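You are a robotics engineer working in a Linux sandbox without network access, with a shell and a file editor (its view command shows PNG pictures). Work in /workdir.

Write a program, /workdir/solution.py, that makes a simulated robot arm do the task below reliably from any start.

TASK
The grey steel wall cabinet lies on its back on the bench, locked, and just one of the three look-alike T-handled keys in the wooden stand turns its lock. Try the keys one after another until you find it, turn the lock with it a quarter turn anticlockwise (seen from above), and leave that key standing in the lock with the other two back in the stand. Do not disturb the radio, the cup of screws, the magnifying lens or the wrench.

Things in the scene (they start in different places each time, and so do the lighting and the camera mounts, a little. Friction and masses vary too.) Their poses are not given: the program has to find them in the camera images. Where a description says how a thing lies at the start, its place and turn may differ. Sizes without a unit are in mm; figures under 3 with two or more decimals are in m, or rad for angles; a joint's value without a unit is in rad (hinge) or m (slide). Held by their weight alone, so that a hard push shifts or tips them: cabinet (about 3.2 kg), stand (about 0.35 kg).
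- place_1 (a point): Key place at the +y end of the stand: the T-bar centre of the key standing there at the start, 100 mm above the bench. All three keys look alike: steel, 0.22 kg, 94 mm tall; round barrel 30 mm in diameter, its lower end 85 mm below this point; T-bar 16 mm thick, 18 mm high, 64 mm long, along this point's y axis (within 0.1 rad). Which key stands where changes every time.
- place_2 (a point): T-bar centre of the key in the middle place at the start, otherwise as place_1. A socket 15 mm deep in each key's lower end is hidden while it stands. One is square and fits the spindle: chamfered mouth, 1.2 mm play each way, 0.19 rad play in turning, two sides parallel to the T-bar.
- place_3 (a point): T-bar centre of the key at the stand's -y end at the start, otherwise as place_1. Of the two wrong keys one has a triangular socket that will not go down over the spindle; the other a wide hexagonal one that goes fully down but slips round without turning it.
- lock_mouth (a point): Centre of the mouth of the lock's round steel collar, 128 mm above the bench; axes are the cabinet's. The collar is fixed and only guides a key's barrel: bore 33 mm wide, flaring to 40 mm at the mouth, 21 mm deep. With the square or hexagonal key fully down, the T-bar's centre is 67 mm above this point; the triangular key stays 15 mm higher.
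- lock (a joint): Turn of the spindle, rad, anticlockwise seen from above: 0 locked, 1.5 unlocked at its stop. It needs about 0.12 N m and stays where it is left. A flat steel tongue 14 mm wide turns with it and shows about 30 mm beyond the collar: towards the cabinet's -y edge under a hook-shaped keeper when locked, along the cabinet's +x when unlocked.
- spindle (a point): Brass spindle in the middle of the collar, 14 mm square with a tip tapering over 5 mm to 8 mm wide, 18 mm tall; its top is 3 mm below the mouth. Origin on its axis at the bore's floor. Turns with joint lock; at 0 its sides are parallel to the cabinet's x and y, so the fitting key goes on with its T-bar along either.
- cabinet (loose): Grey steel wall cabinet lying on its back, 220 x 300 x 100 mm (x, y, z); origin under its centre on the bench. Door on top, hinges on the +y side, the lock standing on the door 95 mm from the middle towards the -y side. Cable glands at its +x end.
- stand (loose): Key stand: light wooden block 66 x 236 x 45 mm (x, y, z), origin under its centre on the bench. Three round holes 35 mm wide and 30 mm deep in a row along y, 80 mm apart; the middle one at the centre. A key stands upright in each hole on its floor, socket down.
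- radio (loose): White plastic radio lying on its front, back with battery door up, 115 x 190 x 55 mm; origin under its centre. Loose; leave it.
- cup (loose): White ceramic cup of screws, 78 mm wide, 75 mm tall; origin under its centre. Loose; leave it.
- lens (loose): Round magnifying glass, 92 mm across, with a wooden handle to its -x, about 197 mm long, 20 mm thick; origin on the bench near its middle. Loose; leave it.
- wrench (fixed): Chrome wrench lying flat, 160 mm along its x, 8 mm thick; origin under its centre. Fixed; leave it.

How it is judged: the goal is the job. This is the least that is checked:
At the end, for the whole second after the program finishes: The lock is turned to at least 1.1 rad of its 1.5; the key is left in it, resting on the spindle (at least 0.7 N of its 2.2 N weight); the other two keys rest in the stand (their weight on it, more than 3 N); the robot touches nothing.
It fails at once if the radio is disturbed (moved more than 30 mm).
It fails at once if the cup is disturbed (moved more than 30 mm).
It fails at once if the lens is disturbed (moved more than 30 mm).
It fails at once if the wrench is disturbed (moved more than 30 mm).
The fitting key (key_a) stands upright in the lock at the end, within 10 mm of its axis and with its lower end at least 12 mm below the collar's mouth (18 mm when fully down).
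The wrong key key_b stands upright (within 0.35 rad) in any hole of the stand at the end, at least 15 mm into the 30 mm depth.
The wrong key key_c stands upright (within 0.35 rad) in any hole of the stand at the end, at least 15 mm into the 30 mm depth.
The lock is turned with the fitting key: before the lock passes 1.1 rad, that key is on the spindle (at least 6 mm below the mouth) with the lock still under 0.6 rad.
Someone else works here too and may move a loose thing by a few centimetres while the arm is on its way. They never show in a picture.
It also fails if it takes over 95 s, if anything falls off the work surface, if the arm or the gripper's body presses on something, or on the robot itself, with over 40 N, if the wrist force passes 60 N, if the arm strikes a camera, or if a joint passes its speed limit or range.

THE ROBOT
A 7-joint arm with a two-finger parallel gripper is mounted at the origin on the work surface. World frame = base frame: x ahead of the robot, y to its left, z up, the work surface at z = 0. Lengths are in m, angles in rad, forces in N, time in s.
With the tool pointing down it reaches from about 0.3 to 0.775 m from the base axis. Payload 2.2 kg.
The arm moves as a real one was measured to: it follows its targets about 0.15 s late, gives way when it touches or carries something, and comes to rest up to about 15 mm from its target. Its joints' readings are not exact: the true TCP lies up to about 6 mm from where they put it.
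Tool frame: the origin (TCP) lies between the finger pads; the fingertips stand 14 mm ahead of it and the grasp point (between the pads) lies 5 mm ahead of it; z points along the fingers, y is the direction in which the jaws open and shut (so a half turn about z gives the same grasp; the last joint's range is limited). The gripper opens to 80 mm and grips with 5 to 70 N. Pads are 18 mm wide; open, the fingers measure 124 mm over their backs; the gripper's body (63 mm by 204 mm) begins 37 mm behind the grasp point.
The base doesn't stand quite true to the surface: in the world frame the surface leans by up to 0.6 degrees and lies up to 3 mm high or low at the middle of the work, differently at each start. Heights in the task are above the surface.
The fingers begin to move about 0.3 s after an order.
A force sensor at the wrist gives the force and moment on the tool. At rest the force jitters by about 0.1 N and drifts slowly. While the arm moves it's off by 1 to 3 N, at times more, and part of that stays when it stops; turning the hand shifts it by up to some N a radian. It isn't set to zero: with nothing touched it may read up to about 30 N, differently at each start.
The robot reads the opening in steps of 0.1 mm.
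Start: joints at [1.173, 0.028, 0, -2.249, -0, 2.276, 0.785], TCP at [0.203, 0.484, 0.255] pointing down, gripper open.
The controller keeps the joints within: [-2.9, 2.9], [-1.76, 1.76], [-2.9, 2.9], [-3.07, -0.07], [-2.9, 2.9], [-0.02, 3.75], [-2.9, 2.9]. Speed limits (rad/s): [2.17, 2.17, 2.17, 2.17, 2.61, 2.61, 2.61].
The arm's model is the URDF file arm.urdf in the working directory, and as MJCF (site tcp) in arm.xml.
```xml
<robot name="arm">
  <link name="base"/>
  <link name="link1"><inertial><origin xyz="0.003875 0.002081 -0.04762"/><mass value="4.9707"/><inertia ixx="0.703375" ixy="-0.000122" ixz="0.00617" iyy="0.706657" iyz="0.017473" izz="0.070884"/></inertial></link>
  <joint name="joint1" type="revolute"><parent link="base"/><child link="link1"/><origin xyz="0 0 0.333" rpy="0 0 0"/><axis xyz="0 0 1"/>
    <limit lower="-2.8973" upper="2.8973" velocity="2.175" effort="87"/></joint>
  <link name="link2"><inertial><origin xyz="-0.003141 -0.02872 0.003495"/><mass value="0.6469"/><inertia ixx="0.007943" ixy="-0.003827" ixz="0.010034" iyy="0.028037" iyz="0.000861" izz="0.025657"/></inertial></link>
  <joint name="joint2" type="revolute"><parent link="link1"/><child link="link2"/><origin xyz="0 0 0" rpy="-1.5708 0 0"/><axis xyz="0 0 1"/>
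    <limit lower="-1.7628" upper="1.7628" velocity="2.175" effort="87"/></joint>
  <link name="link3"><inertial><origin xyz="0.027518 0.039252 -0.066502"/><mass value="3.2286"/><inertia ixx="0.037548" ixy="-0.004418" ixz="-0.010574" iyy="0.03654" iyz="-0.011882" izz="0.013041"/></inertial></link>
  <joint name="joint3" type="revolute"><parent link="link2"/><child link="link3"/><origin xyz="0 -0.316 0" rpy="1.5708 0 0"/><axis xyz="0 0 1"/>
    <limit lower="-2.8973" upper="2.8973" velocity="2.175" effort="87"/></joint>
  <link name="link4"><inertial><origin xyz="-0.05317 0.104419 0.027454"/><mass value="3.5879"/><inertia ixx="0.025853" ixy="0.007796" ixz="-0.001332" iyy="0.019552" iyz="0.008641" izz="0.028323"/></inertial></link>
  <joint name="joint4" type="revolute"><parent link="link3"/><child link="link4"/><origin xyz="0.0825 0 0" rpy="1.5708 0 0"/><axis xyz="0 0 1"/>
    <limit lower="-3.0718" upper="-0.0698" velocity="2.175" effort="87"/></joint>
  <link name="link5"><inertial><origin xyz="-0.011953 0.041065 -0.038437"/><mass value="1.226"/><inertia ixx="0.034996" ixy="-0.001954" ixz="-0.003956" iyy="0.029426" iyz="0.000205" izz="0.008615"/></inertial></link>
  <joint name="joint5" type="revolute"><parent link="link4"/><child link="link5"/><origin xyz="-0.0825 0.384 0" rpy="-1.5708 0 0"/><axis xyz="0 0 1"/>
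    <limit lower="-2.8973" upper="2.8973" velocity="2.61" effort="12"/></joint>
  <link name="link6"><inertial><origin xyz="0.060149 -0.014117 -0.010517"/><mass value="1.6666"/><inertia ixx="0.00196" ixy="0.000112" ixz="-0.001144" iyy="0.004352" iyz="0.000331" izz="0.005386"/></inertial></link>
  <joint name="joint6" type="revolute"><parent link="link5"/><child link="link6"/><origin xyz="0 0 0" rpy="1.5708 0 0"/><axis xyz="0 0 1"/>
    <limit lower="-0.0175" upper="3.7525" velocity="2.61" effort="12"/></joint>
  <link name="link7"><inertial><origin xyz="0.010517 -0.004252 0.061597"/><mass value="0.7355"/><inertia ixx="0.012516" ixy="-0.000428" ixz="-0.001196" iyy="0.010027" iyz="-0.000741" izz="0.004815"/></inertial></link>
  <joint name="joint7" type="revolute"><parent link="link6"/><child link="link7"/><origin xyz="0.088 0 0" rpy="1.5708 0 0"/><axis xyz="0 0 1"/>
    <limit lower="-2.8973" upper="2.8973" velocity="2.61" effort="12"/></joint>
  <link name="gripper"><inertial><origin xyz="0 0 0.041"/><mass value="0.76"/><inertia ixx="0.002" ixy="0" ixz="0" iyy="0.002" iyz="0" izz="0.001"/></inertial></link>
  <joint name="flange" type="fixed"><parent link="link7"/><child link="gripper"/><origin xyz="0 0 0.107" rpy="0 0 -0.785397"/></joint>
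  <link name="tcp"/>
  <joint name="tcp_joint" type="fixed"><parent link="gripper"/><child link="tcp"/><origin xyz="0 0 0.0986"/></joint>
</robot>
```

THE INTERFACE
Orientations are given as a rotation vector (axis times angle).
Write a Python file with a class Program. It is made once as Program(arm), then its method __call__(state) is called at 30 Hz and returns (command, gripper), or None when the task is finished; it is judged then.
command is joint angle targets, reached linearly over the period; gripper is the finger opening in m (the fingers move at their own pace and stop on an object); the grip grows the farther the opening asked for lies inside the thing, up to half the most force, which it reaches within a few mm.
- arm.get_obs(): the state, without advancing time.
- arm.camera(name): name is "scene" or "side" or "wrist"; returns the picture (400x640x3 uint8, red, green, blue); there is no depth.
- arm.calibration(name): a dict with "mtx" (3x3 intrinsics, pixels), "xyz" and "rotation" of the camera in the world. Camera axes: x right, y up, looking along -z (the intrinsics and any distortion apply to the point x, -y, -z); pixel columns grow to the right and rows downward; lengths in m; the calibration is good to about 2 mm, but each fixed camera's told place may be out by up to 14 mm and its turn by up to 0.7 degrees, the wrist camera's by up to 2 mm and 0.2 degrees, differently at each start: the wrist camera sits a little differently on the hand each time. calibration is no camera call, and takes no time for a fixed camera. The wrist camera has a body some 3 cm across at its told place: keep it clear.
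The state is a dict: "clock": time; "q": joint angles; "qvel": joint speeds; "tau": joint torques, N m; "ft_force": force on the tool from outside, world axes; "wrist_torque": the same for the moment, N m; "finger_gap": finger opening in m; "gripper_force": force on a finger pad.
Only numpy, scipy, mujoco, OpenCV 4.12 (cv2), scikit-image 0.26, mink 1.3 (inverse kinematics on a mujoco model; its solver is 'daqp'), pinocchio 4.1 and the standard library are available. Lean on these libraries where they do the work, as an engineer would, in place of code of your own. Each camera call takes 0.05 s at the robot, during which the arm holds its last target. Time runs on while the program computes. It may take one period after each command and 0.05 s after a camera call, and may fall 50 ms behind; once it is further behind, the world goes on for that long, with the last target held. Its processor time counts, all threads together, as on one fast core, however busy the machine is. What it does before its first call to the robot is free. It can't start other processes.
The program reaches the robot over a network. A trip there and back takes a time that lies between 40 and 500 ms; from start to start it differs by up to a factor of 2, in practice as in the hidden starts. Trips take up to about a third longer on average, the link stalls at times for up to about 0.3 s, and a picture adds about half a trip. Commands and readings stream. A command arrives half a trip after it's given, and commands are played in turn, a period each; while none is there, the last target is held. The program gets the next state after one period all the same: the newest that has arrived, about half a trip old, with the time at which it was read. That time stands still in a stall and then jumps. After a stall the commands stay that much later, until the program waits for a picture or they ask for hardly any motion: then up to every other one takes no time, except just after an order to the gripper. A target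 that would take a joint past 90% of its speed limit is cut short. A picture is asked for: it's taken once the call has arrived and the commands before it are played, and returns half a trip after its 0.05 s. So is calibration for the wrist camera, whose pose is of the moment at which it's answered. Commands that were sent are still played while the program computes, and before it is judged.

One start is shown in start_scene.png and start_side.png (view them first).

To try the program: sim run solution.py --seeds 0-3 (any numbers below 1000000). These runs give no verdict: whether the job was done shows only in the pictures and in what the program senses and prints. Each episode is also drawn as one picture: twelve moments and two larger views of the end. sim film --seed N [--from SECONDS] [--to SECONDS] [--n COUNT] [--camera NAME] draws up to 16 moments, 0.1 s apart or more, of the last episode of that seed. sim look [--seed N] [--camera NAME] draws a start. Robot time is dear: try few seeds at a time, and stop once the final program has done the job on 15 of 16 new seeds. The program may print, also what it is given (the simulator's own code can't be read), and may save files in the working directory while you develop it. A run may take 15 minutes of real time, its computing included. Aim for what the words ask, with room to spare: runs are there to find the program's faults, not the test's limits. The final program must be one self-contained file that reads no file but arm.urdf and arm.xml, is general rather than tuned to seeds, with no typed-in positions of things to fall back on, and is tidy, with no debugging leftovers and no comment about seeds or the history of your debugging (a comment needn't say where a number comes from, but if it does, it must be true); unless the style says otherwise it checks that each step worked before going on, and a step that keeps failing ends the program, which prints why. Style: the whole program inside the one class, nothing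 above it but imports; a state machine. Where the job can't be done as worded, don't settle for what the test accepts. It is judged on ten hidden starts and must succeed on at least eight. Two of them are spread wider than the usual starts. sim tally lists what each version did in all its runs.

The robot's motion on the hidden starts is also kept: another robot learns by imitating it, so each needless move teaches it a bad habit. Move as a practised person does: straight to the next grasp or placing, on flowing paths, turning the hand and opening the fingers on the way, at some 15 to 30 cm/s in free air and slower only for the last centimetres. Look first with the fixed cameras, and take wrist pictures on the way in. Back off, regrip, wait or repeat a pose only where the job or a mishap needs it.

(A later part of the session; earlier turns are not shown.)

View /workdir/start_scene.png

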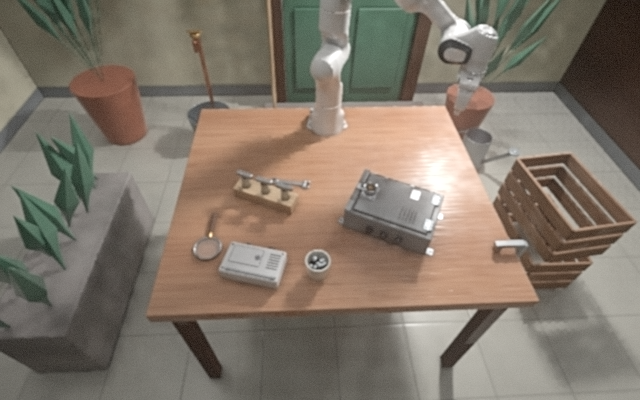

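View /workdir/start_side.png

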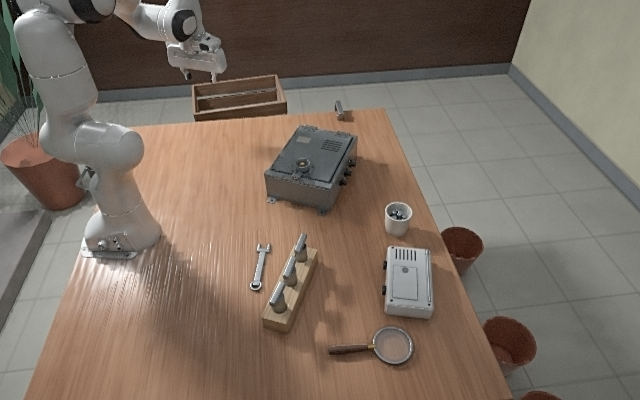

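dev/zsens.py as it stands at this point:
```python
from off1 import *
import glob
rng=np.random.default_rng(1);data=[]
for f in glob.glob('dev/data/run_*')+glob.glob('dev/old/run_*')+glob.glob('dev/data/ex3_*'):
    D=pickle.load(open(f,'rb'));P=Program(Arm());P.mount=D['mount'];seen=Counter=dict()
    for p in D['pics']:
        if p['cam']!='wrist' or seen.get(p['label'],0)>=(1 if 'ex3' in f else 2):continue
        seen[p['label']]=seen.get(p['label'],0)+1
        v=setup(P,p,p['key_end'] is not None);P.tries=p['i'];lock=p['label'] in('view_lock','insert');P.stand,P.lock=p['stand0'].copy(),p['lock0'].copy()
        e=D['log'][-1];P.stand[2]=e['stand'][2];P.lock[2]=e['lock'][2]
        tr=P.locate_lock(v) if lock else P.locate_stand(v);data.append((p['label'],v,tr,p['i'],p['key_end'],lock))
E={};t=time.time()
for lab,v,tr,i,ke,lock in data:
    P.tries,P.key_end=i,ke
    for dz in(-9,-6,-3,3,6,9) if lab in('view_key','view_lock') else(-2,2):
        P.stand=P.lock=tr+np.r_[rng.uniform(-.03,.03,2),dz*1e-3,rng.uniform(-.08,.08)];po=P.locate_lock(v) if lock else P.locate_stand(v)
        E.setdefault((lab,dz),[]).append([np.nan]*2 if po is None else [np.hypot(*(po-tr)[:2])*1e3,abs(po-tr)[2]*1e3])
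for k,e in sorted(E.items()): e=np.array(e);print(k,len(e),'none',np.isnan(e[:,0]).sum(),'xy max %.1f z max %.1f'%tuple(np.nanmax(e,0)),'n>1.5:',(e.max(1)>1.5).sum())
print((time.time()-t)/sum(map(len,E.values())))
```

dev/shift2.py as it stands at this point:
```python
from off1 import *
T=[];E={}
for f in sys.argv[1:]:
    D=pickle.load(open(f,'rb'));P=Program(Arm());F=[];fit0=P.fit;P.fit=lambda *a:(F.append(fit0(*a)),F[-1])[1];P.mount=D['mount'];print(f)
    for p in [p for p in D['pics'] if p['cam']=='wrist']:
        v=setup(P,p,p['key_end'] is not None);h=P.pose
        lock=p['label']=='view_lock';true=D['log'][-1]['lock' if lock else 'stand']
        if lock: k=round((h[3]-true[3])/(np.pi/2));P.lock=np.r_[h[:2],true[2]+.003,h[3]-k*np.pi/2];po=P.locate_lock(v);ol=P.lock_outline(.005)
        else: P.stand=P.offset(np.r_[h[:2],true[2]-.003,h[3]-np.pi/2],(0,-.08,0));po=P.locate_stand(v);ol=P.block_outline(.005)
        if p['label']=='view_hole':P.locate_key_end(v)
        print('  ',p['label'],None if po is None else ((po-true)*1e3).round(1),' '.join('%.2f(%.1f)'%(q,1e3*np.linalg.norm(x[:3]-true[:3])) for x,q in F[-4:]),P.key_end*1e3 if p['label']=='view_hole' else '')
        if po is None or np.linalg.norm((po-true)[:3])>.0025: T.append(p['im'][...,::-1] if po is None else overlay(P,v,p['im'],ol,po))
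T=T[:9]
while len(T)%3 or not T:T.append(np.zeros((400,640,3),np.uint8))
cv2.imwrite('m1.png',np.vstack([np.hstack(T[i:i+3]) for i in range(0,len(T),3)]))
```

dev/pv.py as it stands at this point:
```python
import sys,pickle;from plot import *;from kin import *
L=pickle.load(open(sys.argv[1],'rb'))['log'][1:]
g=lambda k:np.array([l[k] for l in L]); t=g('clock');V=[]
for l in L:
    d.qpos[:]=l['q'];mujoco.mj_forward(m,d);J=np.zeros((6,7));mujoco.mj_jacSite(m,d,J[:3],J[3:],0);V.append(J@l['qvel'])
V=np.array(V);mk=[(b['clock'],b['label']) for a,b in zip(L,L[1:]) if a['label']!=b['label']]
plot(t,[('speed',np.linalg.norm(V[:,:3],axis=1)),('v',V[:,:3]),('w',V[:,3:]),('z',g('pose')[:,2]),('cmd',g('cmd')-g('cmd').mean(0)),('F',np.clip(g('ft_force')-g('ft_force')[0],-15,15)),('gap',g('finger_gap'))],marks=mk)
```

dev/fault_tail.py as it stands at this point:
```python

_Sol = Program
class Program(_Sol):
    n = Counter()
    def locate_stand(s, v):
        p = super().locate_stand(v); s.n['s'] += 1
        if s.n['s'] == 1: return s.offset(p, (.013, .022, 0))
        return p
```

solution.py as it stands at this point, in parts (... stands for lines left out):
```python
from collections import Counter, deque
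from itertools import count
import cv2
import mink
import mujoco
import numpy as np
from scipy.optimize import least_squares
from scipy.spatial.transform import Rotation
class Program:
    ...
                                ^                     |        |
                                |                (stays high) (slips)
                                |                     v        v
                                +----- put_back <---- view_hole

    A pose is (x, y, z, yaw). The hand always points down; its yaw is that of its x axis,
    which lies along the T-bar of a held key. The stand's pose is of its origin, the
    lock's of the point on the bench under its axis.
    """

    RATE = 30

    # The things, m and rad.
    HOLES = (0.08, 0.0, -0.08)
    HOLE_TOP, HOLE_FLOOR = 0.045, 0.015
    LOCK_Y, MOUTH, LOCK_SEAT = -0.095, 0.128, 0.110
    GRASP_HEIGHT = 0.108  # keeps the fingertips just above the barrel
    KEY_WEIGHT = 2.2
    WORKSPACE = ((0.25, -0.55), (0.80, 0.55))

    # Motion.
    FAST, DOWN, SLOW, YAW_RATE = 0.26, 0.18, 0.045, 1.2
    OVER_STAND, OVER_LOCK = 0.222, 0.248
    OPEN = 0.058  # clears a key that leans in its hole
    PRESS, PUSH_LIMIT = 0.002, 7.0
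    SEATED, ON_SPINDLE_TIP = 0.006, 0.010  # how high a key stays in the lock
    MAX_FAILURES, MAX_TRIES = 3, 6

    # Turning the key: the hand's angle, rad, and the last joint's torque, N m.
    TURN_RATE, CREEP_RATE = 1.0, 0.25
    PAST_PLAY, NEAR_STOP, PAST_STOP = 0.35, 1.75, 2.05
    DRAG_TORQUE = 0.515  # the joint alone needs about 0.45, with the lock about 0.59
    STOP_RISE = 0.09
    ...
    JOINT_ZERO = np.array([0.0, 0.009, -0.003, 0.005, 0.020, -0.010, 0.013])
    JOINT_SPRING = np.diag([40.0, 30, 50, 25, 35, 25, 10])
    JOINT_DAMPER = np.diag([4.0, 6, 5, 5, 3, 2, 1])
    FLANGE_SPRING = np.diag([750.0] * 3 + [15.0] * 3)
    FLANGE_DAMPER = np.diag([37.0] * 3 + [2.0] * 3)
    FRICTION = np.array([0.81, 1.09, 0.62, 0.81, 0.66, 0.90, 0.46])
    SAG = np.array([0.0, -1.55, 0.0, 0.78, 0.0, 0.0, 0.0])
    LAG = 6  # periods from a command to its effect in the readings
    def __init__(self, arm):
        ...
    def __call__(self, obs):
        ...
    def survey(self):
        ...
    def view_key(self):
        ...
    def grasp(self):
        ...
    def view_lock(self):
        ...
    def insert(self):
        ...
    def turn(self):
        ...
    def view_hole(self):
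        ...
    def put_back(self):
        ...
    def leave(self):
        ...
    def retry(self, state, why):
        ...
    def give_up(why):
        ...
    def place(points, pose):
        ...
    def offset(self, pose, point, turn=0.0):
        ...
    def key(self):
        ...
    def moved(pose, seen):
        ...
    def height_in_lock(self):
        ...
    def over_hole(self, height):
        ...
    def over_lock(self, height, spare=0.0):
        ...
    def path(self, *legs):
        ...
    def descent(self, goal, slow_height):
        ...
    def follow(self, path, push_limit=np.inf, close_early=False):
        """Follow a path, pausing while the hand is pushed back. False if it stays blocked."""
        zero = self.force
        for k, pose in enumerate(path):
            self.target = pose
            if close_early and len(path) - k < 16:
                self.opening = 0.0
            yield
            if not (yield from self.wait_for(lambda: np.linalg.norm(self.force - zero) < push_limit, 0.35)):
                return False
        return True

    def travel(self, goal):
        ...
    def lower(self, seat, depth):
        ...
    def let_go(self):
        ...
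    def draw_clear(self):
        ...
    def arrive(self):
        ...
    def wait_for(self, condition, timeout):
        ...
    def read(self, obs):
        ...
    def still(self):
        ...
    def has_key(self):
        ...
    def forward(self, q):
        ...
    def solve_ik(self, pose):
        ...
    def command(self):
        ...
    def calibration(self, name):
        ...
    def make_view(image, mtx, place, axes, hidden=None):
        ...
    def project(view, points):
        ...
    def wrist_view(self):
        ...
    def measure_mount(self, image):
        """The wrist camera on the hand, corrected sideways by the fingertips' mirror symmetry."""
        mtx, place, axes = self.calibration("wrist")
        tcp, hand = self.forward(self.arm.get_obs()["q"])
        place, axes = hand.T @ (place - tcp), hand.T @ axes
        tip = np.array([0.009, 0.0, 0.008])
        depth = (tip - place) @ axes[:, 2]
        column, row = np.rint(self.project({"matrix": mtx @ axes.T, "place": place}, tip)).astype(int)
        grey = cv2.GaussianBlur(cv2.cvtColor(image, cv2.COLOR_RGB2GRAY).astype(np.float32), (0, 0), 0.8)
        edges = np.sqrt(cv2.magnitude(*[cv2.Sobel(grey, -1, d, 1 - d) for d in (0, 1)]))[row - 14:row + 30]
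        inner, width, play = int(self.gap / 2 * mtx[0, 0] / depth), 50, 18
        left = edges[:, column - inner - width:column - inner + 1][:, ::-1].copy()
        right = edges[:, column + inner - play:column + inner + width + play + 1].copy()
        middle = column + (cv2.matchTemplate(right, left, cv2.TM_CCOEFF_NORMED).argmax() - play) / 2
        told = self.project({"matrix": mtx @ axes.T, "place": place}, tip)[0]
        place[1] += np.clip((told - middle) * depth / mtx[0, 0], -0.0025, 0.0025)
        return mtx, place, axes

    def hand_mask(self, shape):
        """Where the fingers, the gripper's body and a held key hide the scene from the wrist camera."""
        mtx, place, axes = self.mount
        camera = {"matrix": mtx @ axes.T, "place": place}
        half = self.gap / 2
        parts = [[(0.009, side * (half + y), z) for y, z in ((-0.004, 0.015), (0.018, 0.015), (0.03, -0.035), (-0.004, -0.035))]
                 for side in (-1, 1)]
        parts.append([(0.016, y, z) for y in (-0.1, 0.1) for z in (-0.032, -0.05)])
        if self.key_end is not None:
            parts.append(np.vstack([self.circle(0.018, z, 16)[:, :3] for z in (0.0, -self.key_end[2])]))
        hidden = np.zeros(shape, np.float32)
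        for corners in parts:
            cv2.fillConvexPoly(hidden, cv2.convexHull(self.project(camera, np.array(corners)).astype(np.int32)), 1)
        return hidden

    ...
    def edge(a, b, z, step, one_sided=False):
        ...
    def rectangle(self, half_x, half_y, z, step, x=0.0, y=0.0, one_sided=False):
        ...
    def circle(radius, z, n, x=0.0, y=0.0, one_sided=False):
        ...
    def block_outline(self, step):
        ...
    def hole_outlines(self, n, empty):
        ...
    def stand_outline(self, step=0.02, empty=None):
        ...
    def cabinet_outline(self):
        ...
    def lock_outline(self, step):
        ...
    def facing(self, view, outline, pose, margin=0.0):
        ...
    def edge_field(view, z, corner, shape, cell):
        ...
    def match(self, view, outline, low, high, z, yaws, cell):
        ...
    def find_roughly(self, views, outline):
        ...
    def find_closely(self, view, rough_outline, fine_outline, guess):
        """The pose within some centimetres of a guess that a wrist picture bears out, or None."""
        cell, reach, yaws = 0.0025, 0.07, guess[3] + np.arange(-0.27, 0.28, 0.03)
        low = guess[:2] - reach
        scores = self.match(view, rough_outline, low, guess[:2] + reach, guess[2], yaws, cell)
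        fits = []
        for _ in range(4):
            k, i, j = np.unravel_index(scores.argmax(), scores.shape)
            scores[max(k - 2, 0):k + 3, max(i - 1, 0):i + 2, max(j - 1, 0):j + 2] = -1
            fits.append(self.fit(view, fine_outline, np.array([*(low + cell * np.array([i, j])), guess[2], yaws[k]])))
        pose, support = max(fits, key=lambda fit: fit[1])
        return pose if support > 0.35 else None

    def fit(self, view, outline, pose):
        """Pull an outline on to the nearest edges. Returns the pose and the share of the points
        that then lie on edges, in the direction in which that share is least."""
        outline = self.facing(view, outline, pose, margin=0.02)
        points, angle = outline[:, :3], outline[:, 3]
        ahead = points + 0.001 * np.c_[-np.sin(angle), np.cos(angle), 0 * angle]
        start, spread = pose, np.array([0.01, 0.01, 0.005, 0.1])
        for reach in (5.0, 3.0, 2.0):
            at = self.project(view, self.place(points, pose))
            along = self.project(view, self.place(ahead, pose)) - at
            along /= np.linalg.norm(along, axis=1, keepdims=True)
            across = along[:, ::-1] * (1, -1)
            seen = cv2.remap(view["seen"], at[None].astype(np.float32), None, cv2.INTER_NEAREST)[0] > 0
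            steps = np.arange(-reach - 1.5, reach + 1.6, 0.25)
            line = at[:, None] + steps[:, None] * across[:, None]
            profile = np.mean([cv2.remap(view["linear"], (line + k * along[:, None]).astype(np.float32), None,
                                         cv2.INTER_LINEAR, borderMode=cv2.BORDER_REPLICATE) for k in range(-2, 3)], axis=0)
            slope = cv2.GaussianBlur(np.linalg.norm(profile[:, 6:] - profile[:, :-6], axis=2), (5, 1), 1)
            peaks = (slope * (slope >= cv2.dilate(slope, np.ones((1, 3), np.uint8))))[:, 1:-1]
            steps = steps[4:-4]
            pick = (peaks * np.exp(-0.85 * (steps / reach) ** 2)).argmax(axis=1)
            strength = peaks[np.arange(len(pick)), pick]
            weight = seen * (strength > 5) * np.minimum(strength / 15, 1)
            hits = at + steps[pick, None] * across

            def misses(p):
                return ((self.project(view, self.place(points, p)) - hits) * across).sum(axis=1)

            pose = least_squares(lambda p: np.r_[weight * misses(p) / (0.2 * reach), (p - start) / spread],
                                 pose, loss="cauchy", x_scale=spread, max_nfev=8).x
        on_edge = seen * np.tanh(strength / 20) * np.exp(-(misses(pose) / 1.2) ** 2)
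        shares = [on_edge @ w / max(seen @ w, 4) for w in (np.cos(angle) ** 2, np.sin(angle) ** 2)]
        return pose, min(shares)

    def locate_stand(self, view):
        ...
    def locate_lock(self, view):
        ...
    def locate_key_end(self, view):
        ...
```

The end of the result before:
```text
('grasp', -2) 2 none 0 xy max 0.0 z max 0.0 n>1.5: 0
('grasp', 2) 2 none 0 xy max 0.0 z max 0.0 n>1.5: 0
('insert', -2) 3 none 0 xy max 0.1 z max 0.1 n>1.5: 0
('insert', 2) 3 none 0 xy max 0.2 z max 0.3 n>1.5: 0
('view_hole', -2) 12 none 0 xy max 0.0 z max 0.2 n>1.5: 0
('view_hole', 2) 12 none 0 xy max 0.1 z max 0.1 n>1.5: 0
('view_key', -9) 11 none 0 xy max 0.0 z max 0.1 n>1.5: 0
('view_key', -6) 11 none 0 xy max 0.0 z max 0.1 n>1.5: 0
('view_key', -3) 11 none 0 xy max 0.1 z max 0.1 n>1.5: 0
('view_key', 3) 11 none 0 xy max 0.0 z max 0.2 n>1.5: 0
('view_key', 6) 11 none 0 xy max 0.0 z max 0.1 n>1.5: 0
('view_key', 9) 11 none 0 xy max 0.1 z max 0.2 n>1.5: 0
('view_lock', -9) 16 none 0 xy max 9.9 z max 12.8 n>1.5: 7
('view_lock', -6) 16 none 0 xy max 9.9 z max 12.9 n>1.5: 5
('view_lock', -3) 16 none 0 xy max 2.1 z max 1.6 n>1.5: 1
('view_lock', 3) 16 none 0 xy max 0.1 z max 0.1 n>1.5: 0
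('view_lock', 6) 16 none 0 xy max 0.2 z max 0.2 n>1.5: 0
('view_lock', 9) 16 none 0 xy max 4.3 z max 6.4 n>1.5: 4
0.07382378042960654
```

```bash
cd /workdir; python - <<'E'
s=open('solution.py').read()
def between(a,b,new):
    global s
    i,j=s.index(a),s.index(b);s=s[:i]+new+s[j:]
between("        cell, reach, yaws = 0.0025","        pose, support = max(",'''        cell, reach = 0.0025, 0.07
        heights, yaws = guess[2] + np.array([-0.006, 0.0, 0.006]), guess[3] + np.linspace(-0.21, 0.21, 13)
        low, high = guess[:2] - reach, guess[:2] + reach
        scores = np.array([self.match(view, rough_outline, low, high, z, yaws, cell) for z in heights])
        fits = []
        for _ in range(4):
            h, k, i, j = np.unravel_index(scores.argmax(), scores.shape)
            scores[h, max(k - 2, 0):k + 3, max(i - 1, 0):i + 2, max(j - 1, 0):j + 2] = -1
            fits.append(self.fit(view, fine_outline, np.array([*(low + cell * np.array([i, j])), heights[h], yaws[k]])))
''')
open('solution.py','w').write(s)
E
python dev/zsens.py; python dev/var2.py; python dev/shift2.py dev/data/ex3_* | cut -c1-75 | grep -v view_lock
```

```text
('grasp', -2) 2 none 0 xy max 0.1 z max 0.0 n>1.5: 0
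('grasp', 2) 2 none 0 xy max 0.1 z max 0.1 n>1.5: 0
('insert', -2) 3 none 0 xy max 0.1 z max 0.0 n>1.5: 0
('insert', 2) 3 none 0 xy max 0.1 z max 0.0 n>1.5: 0
('view_hole', -2) 12 none 0 xy max 0.1 z max 0.1 n>1.5: 0
('view_hole', 2) 12 none 0 xy max 0.0 z max 0.2 n>1.5: 0
('view_key', -9) 11 none 0 xy max 0.0 z max 0.2 n>1.5: 0
('view_key', -6) 11 none 0 xy max 0.0 z max 0.1 n>1.5: 0
('view_key', -3) 11 none 0 xy max 0.0 z max 0.2 n>1.5: 0
('view_key', 3) 11 none 0 xy max 0.1 z max 0.2 n>1.5: 0
('view_key', 6) 11 none 0 xy max 2.7 z max 0.9 n>1.5: 1
('view_key', 9) 11 none 0 xy max 0.1 z max 0.2 n>1.5: 0
('view_lock', -9) 16 none 0 xy max 2.3 z max 3.2 n>1.5: 1
('view_lock', -6) 16 none 0 xy max 0.1 z max 0.3 n>1.5: 0
('view_lock', -3) 16 none 0 xy max 0.1 z max 0.2 n>1.5: 0
('view_lock', 3) 16 none 0 xy max 0.2 z max 0.5 n>1.5: 0
('view_lock', 6) 16 none 0 xy max 0.4 z max 0.2 n>1.5: 0
('view_lock', 9) 16 none 0 xy max 0.2 z max 0.2 n>1.5: 0
0.11567545302060185
solution none 0 0.155
    k 0 xy mean 1.6 max 3.1  z mean 0.4 sd 0.7 range -0.8 1.7
    k 1 xy mean 0.8 max 2.5  z mean -0.4 sd 0.8 range -2.2 1.4
dev/data/ex3_7.pk
   view_key [ 0.   0.1 -1.1 -0. ] 0.54(1.0) 0.54(1.1) 0.55(1.2) 0.55(1.1) 
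   view_key [-0.2 -0.6 -0.9  0.1] 0.55(1.1) 0.55(1.1) 0.55(1.1) 0.55(1.0) 
   view_key [-0.1  0.1 -0.6 -0.5] 0.63(0.6) 0.63(0.6) 0.63(0.6) 0.63(0.6) 
   view_key [-0.4  0.2 -0.1 -1.6] 0.67(0.5) 0.68(0.5) 0.67(0.5) 0.67(0.5) 
   view_key [-0.1 -0.1 -0.9  0.6] 0.69(1.0) 0.69(1.0) 0.69(1.0) 0.69(1.0) 
   view_key [0.8 1.1 0.5 8. ] 0.63(1.4) 0.63(1.4) 0.63(1.4) 0.46(6.1) 
   view_key [0.2 0.9 0.7 0.3] 0.57(1.3) 0.57(1.2) 0.57(1.1) 0.57(1.2) 
   view_hole [ 0.   0.  -0.   0.2] 0.78(0.1) 0.77(0.1) 0.78(0.1) 0.78(0.0) 
   view_hole [-5.3 10.6  0.3  0.7] 0.47(11.9) 0.47(11.9) 0.47(12.0) 0.10(77
   view_hole [ 0.5  0.2 -1.4  0.2] 0.70(1.5) 0.70(1.4) 0.69(1.2) 0.70(1.5) 
   view_hole [-0.4  0.1  0.4 -0.6] 0.86(0.6) 0.86(0.5) 0.86(0.7) 0.85(0.7) 
   view_hole [ 0.  -0.3 -0.2  1. ] 0.90(0.4) 0.90(0.4) 0.90(0.3) 0.33(7.5) 
   view_hole [ 0.3  0.7 -0.2  3.6] 0.88(0.8) 0.88(0.8) 0.88(0.8) 0.88(0.8) 
   view_hole [ 0.1  0.3 -0.5  0. ] 0.63(0.5) 0.63(0.4) 0.62(0.5) 0.62(0.5) 
dev/data/ex3_9.pk
   view_key [-0.2 -0.  -0.3 -1.4] 0.52(0.3) 0.51(0.4) 0.52(0.4) 0.52(0.4) 
   view_key [ 0.1 -0.4 -1.1 -0.7] 0.64(1.2) 0.64(1.3) 0.64(1.2) 0.64(1.1) 
   view_key [ 0.4  0.1 -0.5 -1. ] 0.58(0.7) 0.58(0.7) 0.57(0.8) 0.58(0.7) 
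   view_key [-0.1  0.3 -0.2 -1.4] 0.62(0.4) 0.63(0.4) 0.55(1.1) 0.62(0.3) 
   view_key [-0.4 -0.1  0.5 -2.1] 0.64(0.6) 0.65(0.7) 0.65(0.6) 0.65(0.6) 
   view_key [ 0.5  1.6  3.3 -2.5] 0.53(3.8) 0.52(3.8) 0.52(3.8) 0.54(3.6) 
   view_key [-0.3 -0.1 -0.3 -1. ] 0.73(0.4) 0.73(0.4) 0.73(0.4) 0.73(0.4) 
   view_hole [-0.   0.  -0.   0.3] 0.68(0.0) 0.68(0.1) 0.68(0.1) 0.68(0.0) 
   view_hole None 0.15(67.2) 0.15(67.0) 0.11(69.9) 0.09(75.4) [  0.2537   0
   view_hole [ 0.1  0.  -0.1 -2.4] 0.74(0.3) 0.74(0.2) 0.75(0.2) 0.73(0.1) 
   view_hole [ 0.   0.1 -0.1 -3.5] 0.85(0.3) 0.86(0.3) 0.86(0.3) 0.87(0.2) 
   view_hole [-0.3 -0.   0.4 -1.8] 0.86(0.4) 0.86(0.5) 0.86(0.4) 0.86(0.3) 
   view_hole [ 0.7  1.6  5.3 -0.5] 0.74(5.5) 0.74(5.6) 0.74(5.5) 0.74(5.6) 
   view_hole [-0.3 -0.1 -0.   0.1] 0.77(0.3) 0.77(0.2) 0.77(0.3) 0.78(0.3)
```

```bash
cd /workdir; python - <<'E'
s=open('solution.py').read()
a='''        cell, reach = 0.0025, 0.07
        heights, yaws = guess[2] + np.array([-0.006, 0.0, 0.006]), guess[3] + np.linspace(-0.21, 0.21, 13)
'''
b='''        cell, reach, yaws = 0.0025, 0.07, guess[3] + np.linspace(-0.21, 0.21, 15)
        heights = [guess[2]] if guess[2] else [-0.006, 0.0, 0.006]  # the fixed cameras leave z at 0
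'''
assert a in s;open('solution.py','w').write(s.replace(a,b))
E
sed -i 's/(.013, .022, 0)/(.002, -.022, 0)/' dev/fault_tail.py; mv dev/data/run_* dev/old/; cat solution.py dev/fault_tail.py dev/wrap_tail.py > dev/fault.py; sim run dev/fault.py --seeds 3; python dev/turns.py dev/data/run_*; python dev/pv.py dev/data/run_28506.pk
```

View /workdir/m1.png

```text
seed 3: ran (17.42 s, 0.46 s of it while the program computed)
  peaks (forces smoothed over 0.04 s; joint_speed as a share of its limit): {'wrist_N': 6.59, 'joint_speed': 0.62}; upsets: ['cabinet was moved 25 mm at 2.0 s']
  printed:
    0.0 view_key | 3.9 grasp | trying again: the stand has moved and the key is held off its middle
    7.8 view_lock | 10.2 insert | 11.9 turn | key 1 turned the lock to its stop
    14.5 leave | tag 28506
seed 3 drawn, picture: /workdir/pics/film_35_3.png
1 run
dev/data/run_28506.pk
  11.8 insert left 0.8 xy [-0.1 -0.6] F [ 0.5  0.3 -1. ] maxFxy 3.0 end [  0.    0.  -91.7] obj [572.6 134.9  -0.1 205.8]
```

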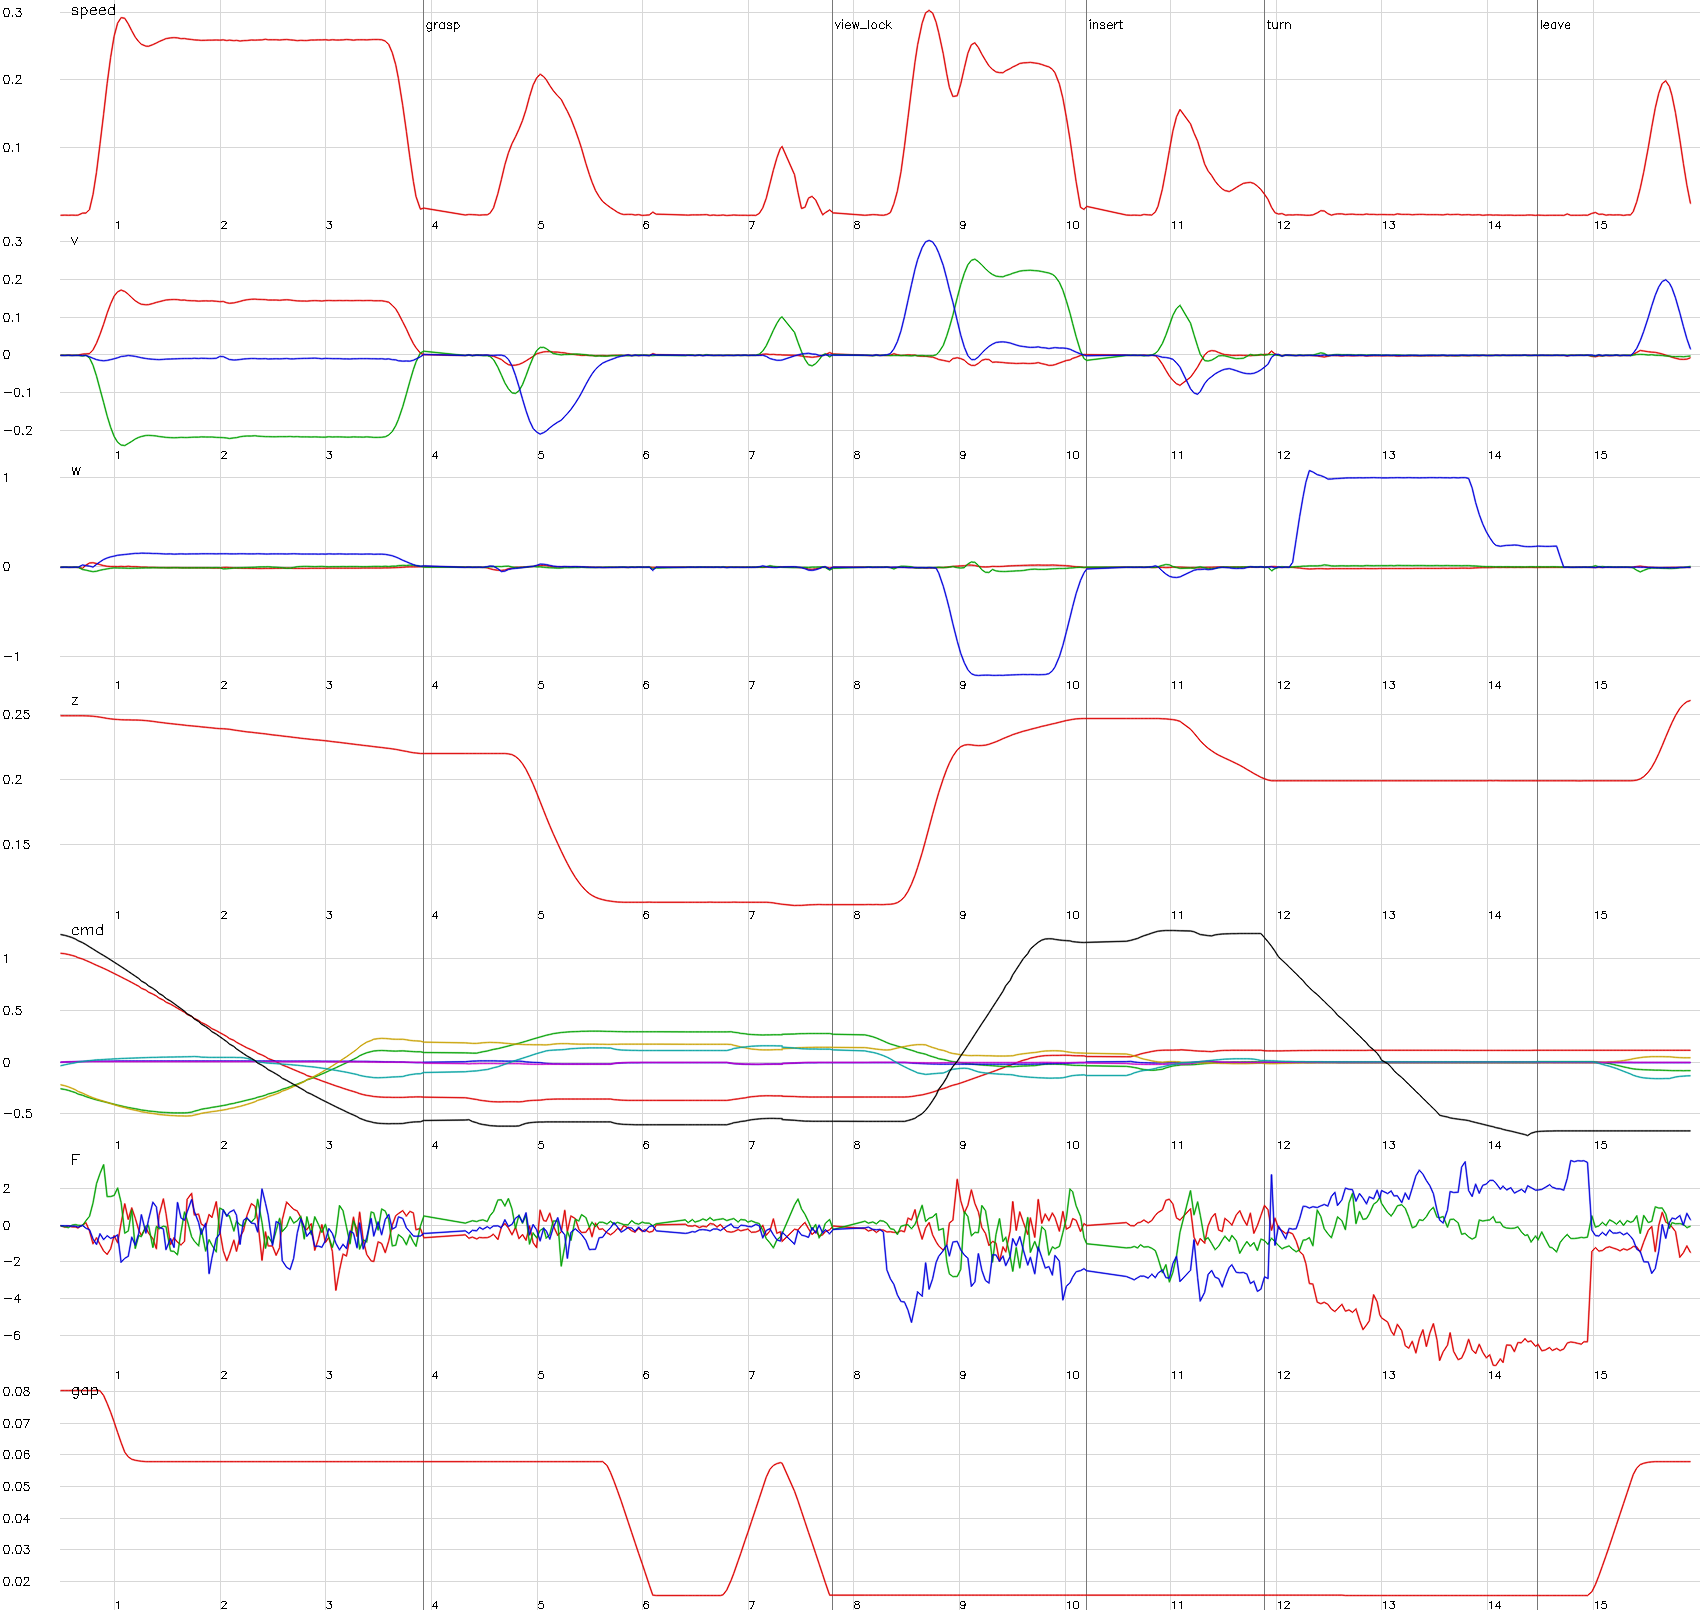

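```bash
cd /workdir; python - <<'E'
s=open('solution.py').read()
def sub(a,b):
    global s
    assert s.count(a)==1,a
    s=s.replace(a,b)
sub('''        column, row = np.rint(self.project({"matrix": mtx @ axes.T, "place": place}, tip)).astype(int)
''','''        told = self.project({"matrix": mtx @ axes.T, "place": place}, tip)
        column, row = np.rint(told).astype(int)
''')
sub('''        told = self.project({"matrix": mtx @ axes.T, "place": place}, tip)[0]
        place[1] += np.clip((told - middle)''','''        place[1] += np.clip((told[0] - middle)''')
sub('''        parts = [[(0.009, side * (half + y), z) for y, z in ((-0.004, 0.015), (0.018, 0.015), (0.03, -0.035), (-0.004, -0.035))]
                 for side in (-1, 1)]
''','''        finger = ((-0.004, 0.015), (0.018, 0.015), (0.03, -0.035), (-0.004, -0.035))
        parts = [[(0.009, side * (half + y), z) for y, z in finger] for side in (-1, 1)]
''')
sub('''            profile = np.mean([cv2.remap(view["linear"], (line + k * along[:, None]).astype(np.float32), None,
                                         cv2.INTER_LINEAR, borderMode=cv2.BORDER_REPLICATE) for k in range(-2, 3)], axis=0)
''','''            profile = np.mean([cv2.remap(view["linear"], (line + k * along[:, None]).astype(np.float32), None,
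                                         cv2.INTER_LINEAR, borderMode=cv2.BORDER_REPLICATE)
                               for k in range(-2, 3)], axis=0)
''')
sub('''        """Pull an outline on to the nearest edges. Returns the pose and the share of the points
        that then lie on edges, in the direction in which that share is least."""''','''        """Pull an outline on to the nearest edges. Returns the pose and how well the points then
        lie on clear edges, from 0 to 1, for whichever of the thing's two axes is worse."""''')
sub('''    lock's of the point on the bench under its axis.
''','''    lock's of the point on the bench under its axis. A step that fails is tried again
    from a fresh picture; the third failure of a kind ends the program.
''')
sub("    # Motion.\n","    # Motion, m, rad, s and N; heights are of the TCP above the bench.\n")
sub("    SEATED, ON_SPINDLE_TIP = 0.006, 0.010  # how high a key stays in the lock","    SEATED, ON_SPINDLE_TIP = 0.006, 0.010  # bounds on how far a key stays above its seat in the lock")
sub('''        """Follow a path, pausing while the hand is pushed back. False if it stays blocked."""''','''        """Follow a path, pausing while the hand is pushed back. False if it stays blocked.
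        With close_early the fingers are ordered shut in time to meet just after the hand arrives."""''')
open('solution.py','w').write(s)
E
sed -n '/ cameras$/,$p' solution.py; awk 'length>120' solution.py | wc -l; wc -l solution.py; python dev/off1.py | head -5
```

```text
    # ------------------------------------------------------------------ cameras

    def calibration(self, name):
        """Intrinsics, place and axes (x right, y down, z ahead) of a camera."""
        told = self.arm.calibration(name)
        axes = Rotation.from_rotvec(told["rotation"]).as_matrix() @ np.diag([1.0, -1, -1])
        return told["mtx"], np.array(told["xyz"]), axes

    @staticmethod
    def make_view(image, mtx, place, axes, hidden=None):
        """A picture with its camera. The channels are brightness and two weighted hues."""
        image = image.astype(np.float32)
        mix = np.array([[1 / 3, 1 / 3, 1 / 3], [1, 0, -1], [-1.6, 3.2, -1.6]], np.float32)
        return {"matrix": mtx @ axes.T, "place": place,
                "linear": cv2.transform(image, mix * np.float32([[1], [0.7], [0.5]])),
                "log": cv2.transform(cv2.log(image + 12), mix * np.float32([[1], [2.5], [2.5]])),
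                "seen": np.ones(image.shape[:2], np.float32) if hidden is None else 1 - hidden}

    @staticmethod
    def project(view, points):
        rays = (points - view["place"]) @ view["matrix"].T
        return rays[..., :2] / rays[..., 2:]

    def wrist_view(self):
        """A wrist picture taken at rest, placed by the joint readings."""
        for _ in range(2):
            yield from self.wait_for(self.still, 1.0)
            image = self.arm.camera("wrist")
            self.read(self.arm.get_obs())
            if self.still():
                break
        if self.mount is None:
            self.mount = self.measure_mount(image)
        mtx, place, axes = self.mount
        return self.make_view(image, mtx, self.pose[:3] + self.axes @ place, self.axes @ axes,
                              self.hand_mask(image.shape[:2]))

    def measure_mount(self, image):
        """The wrist camera on the hand, corrected sideways by the fingertips' mirror symmetry."""
        mtx, place, axes = self.calibration("wrist")
        tcp, hand = self.forward(self.arm.get_obs()["q"])
        place, axes = hand.T @ (place - tcp), hand.T @ axes
        tip = np.array([0.009, 0.0, 0.008])
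        depth = (tip - place) @ axes[:, 2]
        told = self.project({"matrix": mtx @ axes.T, "place": place}, tip)
        column, row = np.rint(told).astype(int)
        grey = cv2.GaussianBlur(cv2.cvtColor(image, cv2.COLOR_RGB2GRAY).astype(np.float32), (0, 0), 0.8)
        edges = np.sqrt(cv2.magnitude(*[cv2.Sobel(grey, -1, d, 1 - d) for d in (0, 1)]))[row - 14:row + 30]
        inner, width, play = int(self.gap / 2 * mtx[0, 0] / depth), 50, 18
        left = edges[:, column - inner - width:column - inner + 1][:, ::-1].copy()
        right = edges[:, column + inner - play:column + inner + width + play + 1].copy()
        middle = column + (cv2.matchTemplate(right, left, cv2.TM_CCOEFF_NORMED).argmax() - play) / 2
        place[1] += np.clip((told[0] - middle) * depth / mtx[0, 0], -0.0025, 0.0025)
        return mtx, place, axes

    def hand_mask(self, shape):
        """Where the fingers, the gripper's body and a held key hide the scene from the wrist camera."""
        mtx, place, axes = self.mount
        camera = {"matrix": mtx @ axes.T, "place": place}
        half = self.gap / 2
        finger = ((-0.004, 0.015), (0.018, 0.015), (0.03, -0.035), (-0.004, -0.035))
        parts = [[(0.009, side * (half + y), z) for y, z in finger] for side in (-1, 1)]
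        parts.append([(0.016, y, z) for y in (-0.1, 0.1) for z in (-0.032, -0.05)])
        if self.key_end is not None:
            parts.append(np.vstack([self.circle(0.018, z, 16)[:, :3] for z in (0.0, -self.key_end[2])]))
        hidden = np.zeros(shape, np.float32)
        for corners in parts:
            cv2.fillConvexPoly(hidden, cv2.convexHull(self.project(camera, np.array(corners)).astype(np.int32)), 1)
        return hidden

    # ------------------------------------------------------------------ outlines
    # Rows of (x, y, z, direction of the outward normal, seen only from the outer side).

    @staticmethod
    def edge(a, b, z, step, one_sided=False):
        """Points on a level edge; the outside is to the right going from a to b."""
        a, run = np.array(a), np.subtract(b, a)
        n = max(1, round(np.hypot(*run) / step))
        return np.array([[*(a + run * (k + 0.5) / n), z, np.arctan2(-run[0], run[1]), one_sided] for k in range(n)])

    def rectangle(self, half_x, half_y, z, step, x=0.0, y=0.0, one_sided=False):
        corners = np.array([(1, -1), (1, 1), (-1, 1), (-1, -1)]) * (half_x, half_y) + (x, y)
        return np.vstack([self.edge(corners[k - 1], corners[k], z, step, one_sided) for k in range(4)])

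    @staticmethod
    def circle(radius, z, n, x=0.0, y=0.0, one_sided=False):
        return np.array([[x + radius * np.cos(a), y + radius * np.sin(a), z, a, one_sided]
                         for a in np.arange(n) * 2 * np.pi / n])

    def block_outline(self, step):
        return np.vstack([self.rectangle(0.033, 0.118, self.HOLE_TOP, step),
                          self.rectangle(0.033, 0.118, 0.0, step, one_sided=True)])

    def hole_outlines(self, n, empty):
        return np.vstack([self.circle(0.018, self.HOLE_TOP, n, y=y, one_sided=y != empty) for y in self.HOLES])

    def stand_outline(self, step=0.02, empty=None):
        bars = [self.rectangle(0.008, 0.032, 0.105, 0.02, y=y) for y in self.HOLES if y != empty]
        return np.vstack([self.block_outline(step), self.hole_outlines(12, empty), *bars])

    def cabinet_outline(self):
        return np.vstack([self.rectangle(0.11, 0.15, 0.1, 0.03),
                          self.rectangle(0.11, 0.15, 0.0, 0.03, one_sided=True),
                          self.circle(0.023, self.MOUTH, 12, y=self.LOCK_Y)])

    def lock_outline(self, step):
        """The collar, its plate and screws, the door's vents and the cabinet's upper edges."""
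        edges = [((-0.108, -0.054), (-0.022, -0.054), 0.0975), ((0.014, -0.054), (0.108, -0.054), 0.0975),
                 ((0.1095, -0.054), (0.1095, -0.036), 0.0975), ((-0.1095, -0.036), (-0.1095, -0.054), 0.0975),
                 ((0.1087, -0.025), (0.1087, 0.24), 0.09), ((-0.1087, 0.24), (-0.1087, -0.025), 0.09),
                 ((0.035, 0.245), (-0.035, 0.245), 0.089)]
        return np.vstack([
            self.circle(0.0223, 0.1265, 24),
            self.rectangle(0.032, 0.026, 0.1015, step),
            *[self.circle(0.0034, 0.1025, 6, x, y) for x in (-0.027, 0.027) for y in (-0.019, 0.019)],
            *[self.rectangle(0.0305, 0.002, 0.098, 2 * step, 0.045, 0.1502 + 0.0123 * k) for k in range(-2, 3)],
            *[self.edge(a, b, z, step) for a, b, z in edges]])

    def facing(self, view, outline, pose, margin=0.0):
        """The outline without the one-sided points that face away from the camera."""
        sight = view["place"] - self.place(outline[:, :3], pose)
        normal = outline[:, 3] + pose[3]
        return outline[(outline[:, 4] == 0) | (sight[:, 0] * np.cos(normal) + sight[:, 1] * np.sin(normal) > margin)]

    # ------------------------------------------------------------------ finding things

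    @staticmethod
    def edge_field(view, z, corner, shape, cell):
        """The picture's edges laid on a level plane, as (cos, sin) of twice their direction."""
        plane = np.array([[0, cell, corner[0]], [cell, 0, corner[1]], [0, 0, z]]) - np.outer(view["place"], [0, 0, 1])
        flat, seen = [cv2.warpPerspective(view[layer], view["matrix"] @ plane, (int(shape[1]), int(shape[0])),
                                          flags=cv2.INTER_LINEAR | cv2.WARP_INVERSE_MAP, borderMode=border)
                      for layer, border in (("log", cv2.BORDER_REPLICATE), ("seen", cv2.BORDER_CONSTANT))]
        flat = cv2.GaussianBlur(flat, (0, 0), 0.8)
        dx, dy = cv2.Sobel(flat, -1, 0, 1, scale=1 / 8), cv2.Sobel(flat, -1, 1, 0, scale=1 / 8)
        xx, yy, xy = [cv2.transform(a, np.ones((1, 3), np.float32)) for a in (dx * dx, dy * dy, dx * dy)]
        weight = seen / (xx + yy + 0.05 ** 2)
        return [cv2.GaussianBlur(a * weight, (0, 0), 0.8) for a in (xx - yy, 2 * xy)]

    def match(self, view, outline, low, high, z, yaws, cell):
        """How well the outline lies on edges, from -1 to 1, for each yaw and each cell from low to high."""
        low, high = np.array(low), np.array(high)
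        rim = int(np.hypot(outline[:, 0], outline[:, 1]).max() / cell) + 2
        n = np.rint((high - low) / cell).astype(int) + 1
        fields = {h: self.edge_field(view, z + h, low - rim * cell, n + 2 * rim, cell) for h in set(outline[:, 2])}
        scores = np.zeros((len(yaws), *n), np.float32)
        for score, yaw in zip(scores, yaws):
            points = self.facing(view, outline, np.array([*(low + high) / 2, z, yaw]))
            cells = np.rint(self.place(points[:, :3], np.array([0, 0, 0, yaw]))[:, :2] / cell).astype(int) + rim
            twice = 2 * (points[:, 3] + yaw)
            for (i, j), h, *weights in zip(cells, points[:, 2], np.cos(twice), np.sin(twice)):
                for field, weight in zip(fields[h], weights):
                    cv2.scaleAdd(field[i:i + n[0], j:j + n[1]], weight / len(points), score, score)
        return scores

    def find_roughly(self, views, outline):
        """The pose anywhere in reach on which the fixed cameras agree within their errors, or None."""
        cell, play, yaws = 0.005, 5, np.arange(-1.28, 1.3, 0.08)
        scores = [self.match(view, outline, *self.WORKSPACE, 0.0, yaws, cell) for view in views]
        box = np.ones((2 * play + 1,) * 2, np.uint8)
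        agreed = np.mean([[cv2.dilate(layer, box) for layer in score] for score in scores], axis=0)
        if agreed.max() < 0.3:
            return None
        k, *at = np.unravel_index(agreed.argmax(), agreed.shape)
        i, j = np.maximum(np.array(at) - play, 0)
        near = [score[k, i:at[0] + play + 1, j:at[1] + play + 1] for score in scores]
        peak = np.mean([np.unravel_index(a.argmax(), a.shape) for a in near], axis=0) + (i, j)
        return np.array([*(self.WORKSPACE[0] + cell * peak), 0.0, yaws[k]])

    def find_closely(self, view, rough_outline, fine_outline, guess):
        """The pose within some centimetres of a guess that a wrist picture bears out, or None."""
        cell, reach, yaws = 0.0025, 0.07, guess[3] + np.linspace(-0.21, 0.21, 15)
        heights = [guess[2]] if guess[2] else [-0.006, 0.0, 0.006]  # the fixed cameras leave z at 0
        low, high = guess[:2] - reach, guess[:2] + reach
        scores = np.array([self.match(view, rough_outline, low, high, z, yaws, cell) for z in heights])
        fits = []
        for _ in range(4):
            h, k, i, j = np.unravel_index(scores.argmax(), scores.shape)
            scores[h, max(k - 2, 0):k + 3, max(i - 1, 0):i + 2, max(j - 1, 0):j + 2] = -1
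            fits.append(self.fit(view, fine_outline, np.array([*(low + cell * np.array([i, j])), heights[h], yaws[k]])))
        pose, support = max(fits, key=lambda fit: fit[1])
        return pose if support > 0.35 else None

    def fit(self, view, outline, pose):
        """Pull an outline on to the nearest edges. Returns the pose and how well the points then
        lie on clear edges, from 0 to 1, for whichever of the thing's two axes is worse."""
        outline = self.facing(view, outline, pose, margin=0.02)
        points, angle = outline[:, :3], outline[:, 3]
        ahead = points + 0.001 * np.c_[-np.sin(angle), np.cos(angle), 0 * angle]
        start, spread = pose, np.array([0.01, 0.01, 0.005, 0.1])
        for reach in (5.0, 3.0, 2.0):
            at = self.project(view, self.place(points, pose))
            along = self.project(view, self.place(ahead, pose)) - at
            along /= np.linalg.norm(along, axis=1, keepdims=True)
            across = along[:, ::-1] * (1, -1)
            seen = cv2.remap(view["seen"], at[None].astype(np.float32), None, cv2.INTER_NEAREST)[0] > 0
            steps = np.arange(-reach - 1.5, reach + 1.6, 0.25)
            line = at[:, None] + steps[:, None] * across[:, None]
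            profile = np.mean([cv2.remap(view["linear"], (line + k * along[:, None]).astype(np.float32), None,
                                         cv2.INTER_LINEAR, borderMode=cv2.BORDER_REPLICATE)
                               for k in range(-2, 3)], axis=0)
            slope = cv2.GaussianBlur(np.linalg.norm(profile[:, 6:] - profile[:, :-6], axis=2), (5, 1), 1)
            peaks = (slope * (slope >= cv2.dilate(slope, np.ones((1, 3), np.uint8))))[:, 1:-1]
            steps = steps[4:-4]
            pick = (peaks * np.exp(-0.85 * (steps / reach) ** 2)).argmax(axis=1)
            strength = peaks[np.arange(len(pick)), pick]
            weight = seen * (strength > 5) * np.minimum(strength / 15, 1)
            hits = at + steps[pick, None] * across

            def misses(p):
                return ((self.project(view, self.place(points, p)) - hits) * across).sum(axis=1)

            pose = least_squares(lambda p: np.r_[weight * misses(p) / (0.2 * reach), (p - start) / spread],
                                 pose, loss="cauchy", x_scale=spread, max_nfev=8).x
        on_edge = seen * np.tanh(strength / 20) * np.exp(-(misses(pose) / 1.2) ** 2)
        shares = [on_edge @ w / max(seen @ w, 4) for w in (np.cos(angle) ** 2, np.sin(angle) ** 2)]
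        return pose, min(shares)

    def locate_stand(self, view):
        empty = None if self.key_end is None else self.HOLES[self.key]
        fine = np.vstack([self.block_outline(0.005), self.hole_outlines(20, empty)])
        return self.find_closely(view, self.stand_outline(0.012, empty), fine, self.stand)

    def locate_lock(self, view):
        return self.find_closely(view, self.lock_outline(0.016), self.lock_outline(0.007), self.lock)

    def locate_key_end(self, view):
        """Where the held key's lower end is now, from its rim and the seam just above that."""
        cell, reach = 0.0004, 0.008
        outline = np.vstack([self.circle(0.015, z, n, one_sided=True) for z, n in ((0.0, 48), (0.015, 24))])
        end = self.pose[:3] - self.key_end[2] * self.axes[:, 2]
        unmasked = dict(view, seen=np.ones_like(view["seen"]))
        score = self.match(unmasked, outline, end[:2] - reach, end[:2] + reach, end[2], [self.pose[3]], cell)[0]
        if score.max() > 0.3:
            shift = cell * np.array(np.unravel_index(score.argmax(), score.shape)) - reach
            self.key_end[:2] = self.place([*shift, 0], np.array([0, 0, 0, -self.pose[3]]))[:2]
0
654 solution.py
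ex2_28506 [-3.5 -3.5 -3.4 -3.5 -3.5 -3.5 -3.4 -3.4 -3.5 -3.4 -3.4 -3.3 -3.4 -3.4 -3.5]
0 True [ 0.5701  0.1341 -0.0021  0.2057] 0.65(0.0) 0.64(0.1) 0.64(0.0) 0.61(0.4) 0.157 None
1 True [ 0.5694  0.135  -0.0001  0.2073] 0.68(0.0) 0.64(1.7) 0.67(0.1) 0.48(3.0) 0.152 None
2 True [ 0.5712  0.1352 -0.0005  0.2058] 0.55(0.1) 0.54(3.5) 0.56(0.0) 0.55(0.1) 0.164 None
3 True [ 0.5725  0.1348 -0.0003  0.2053] 0.59(0.2) 0.42(4.0) 0.60(0.0) 0.54(2.2) 0.155 None
```

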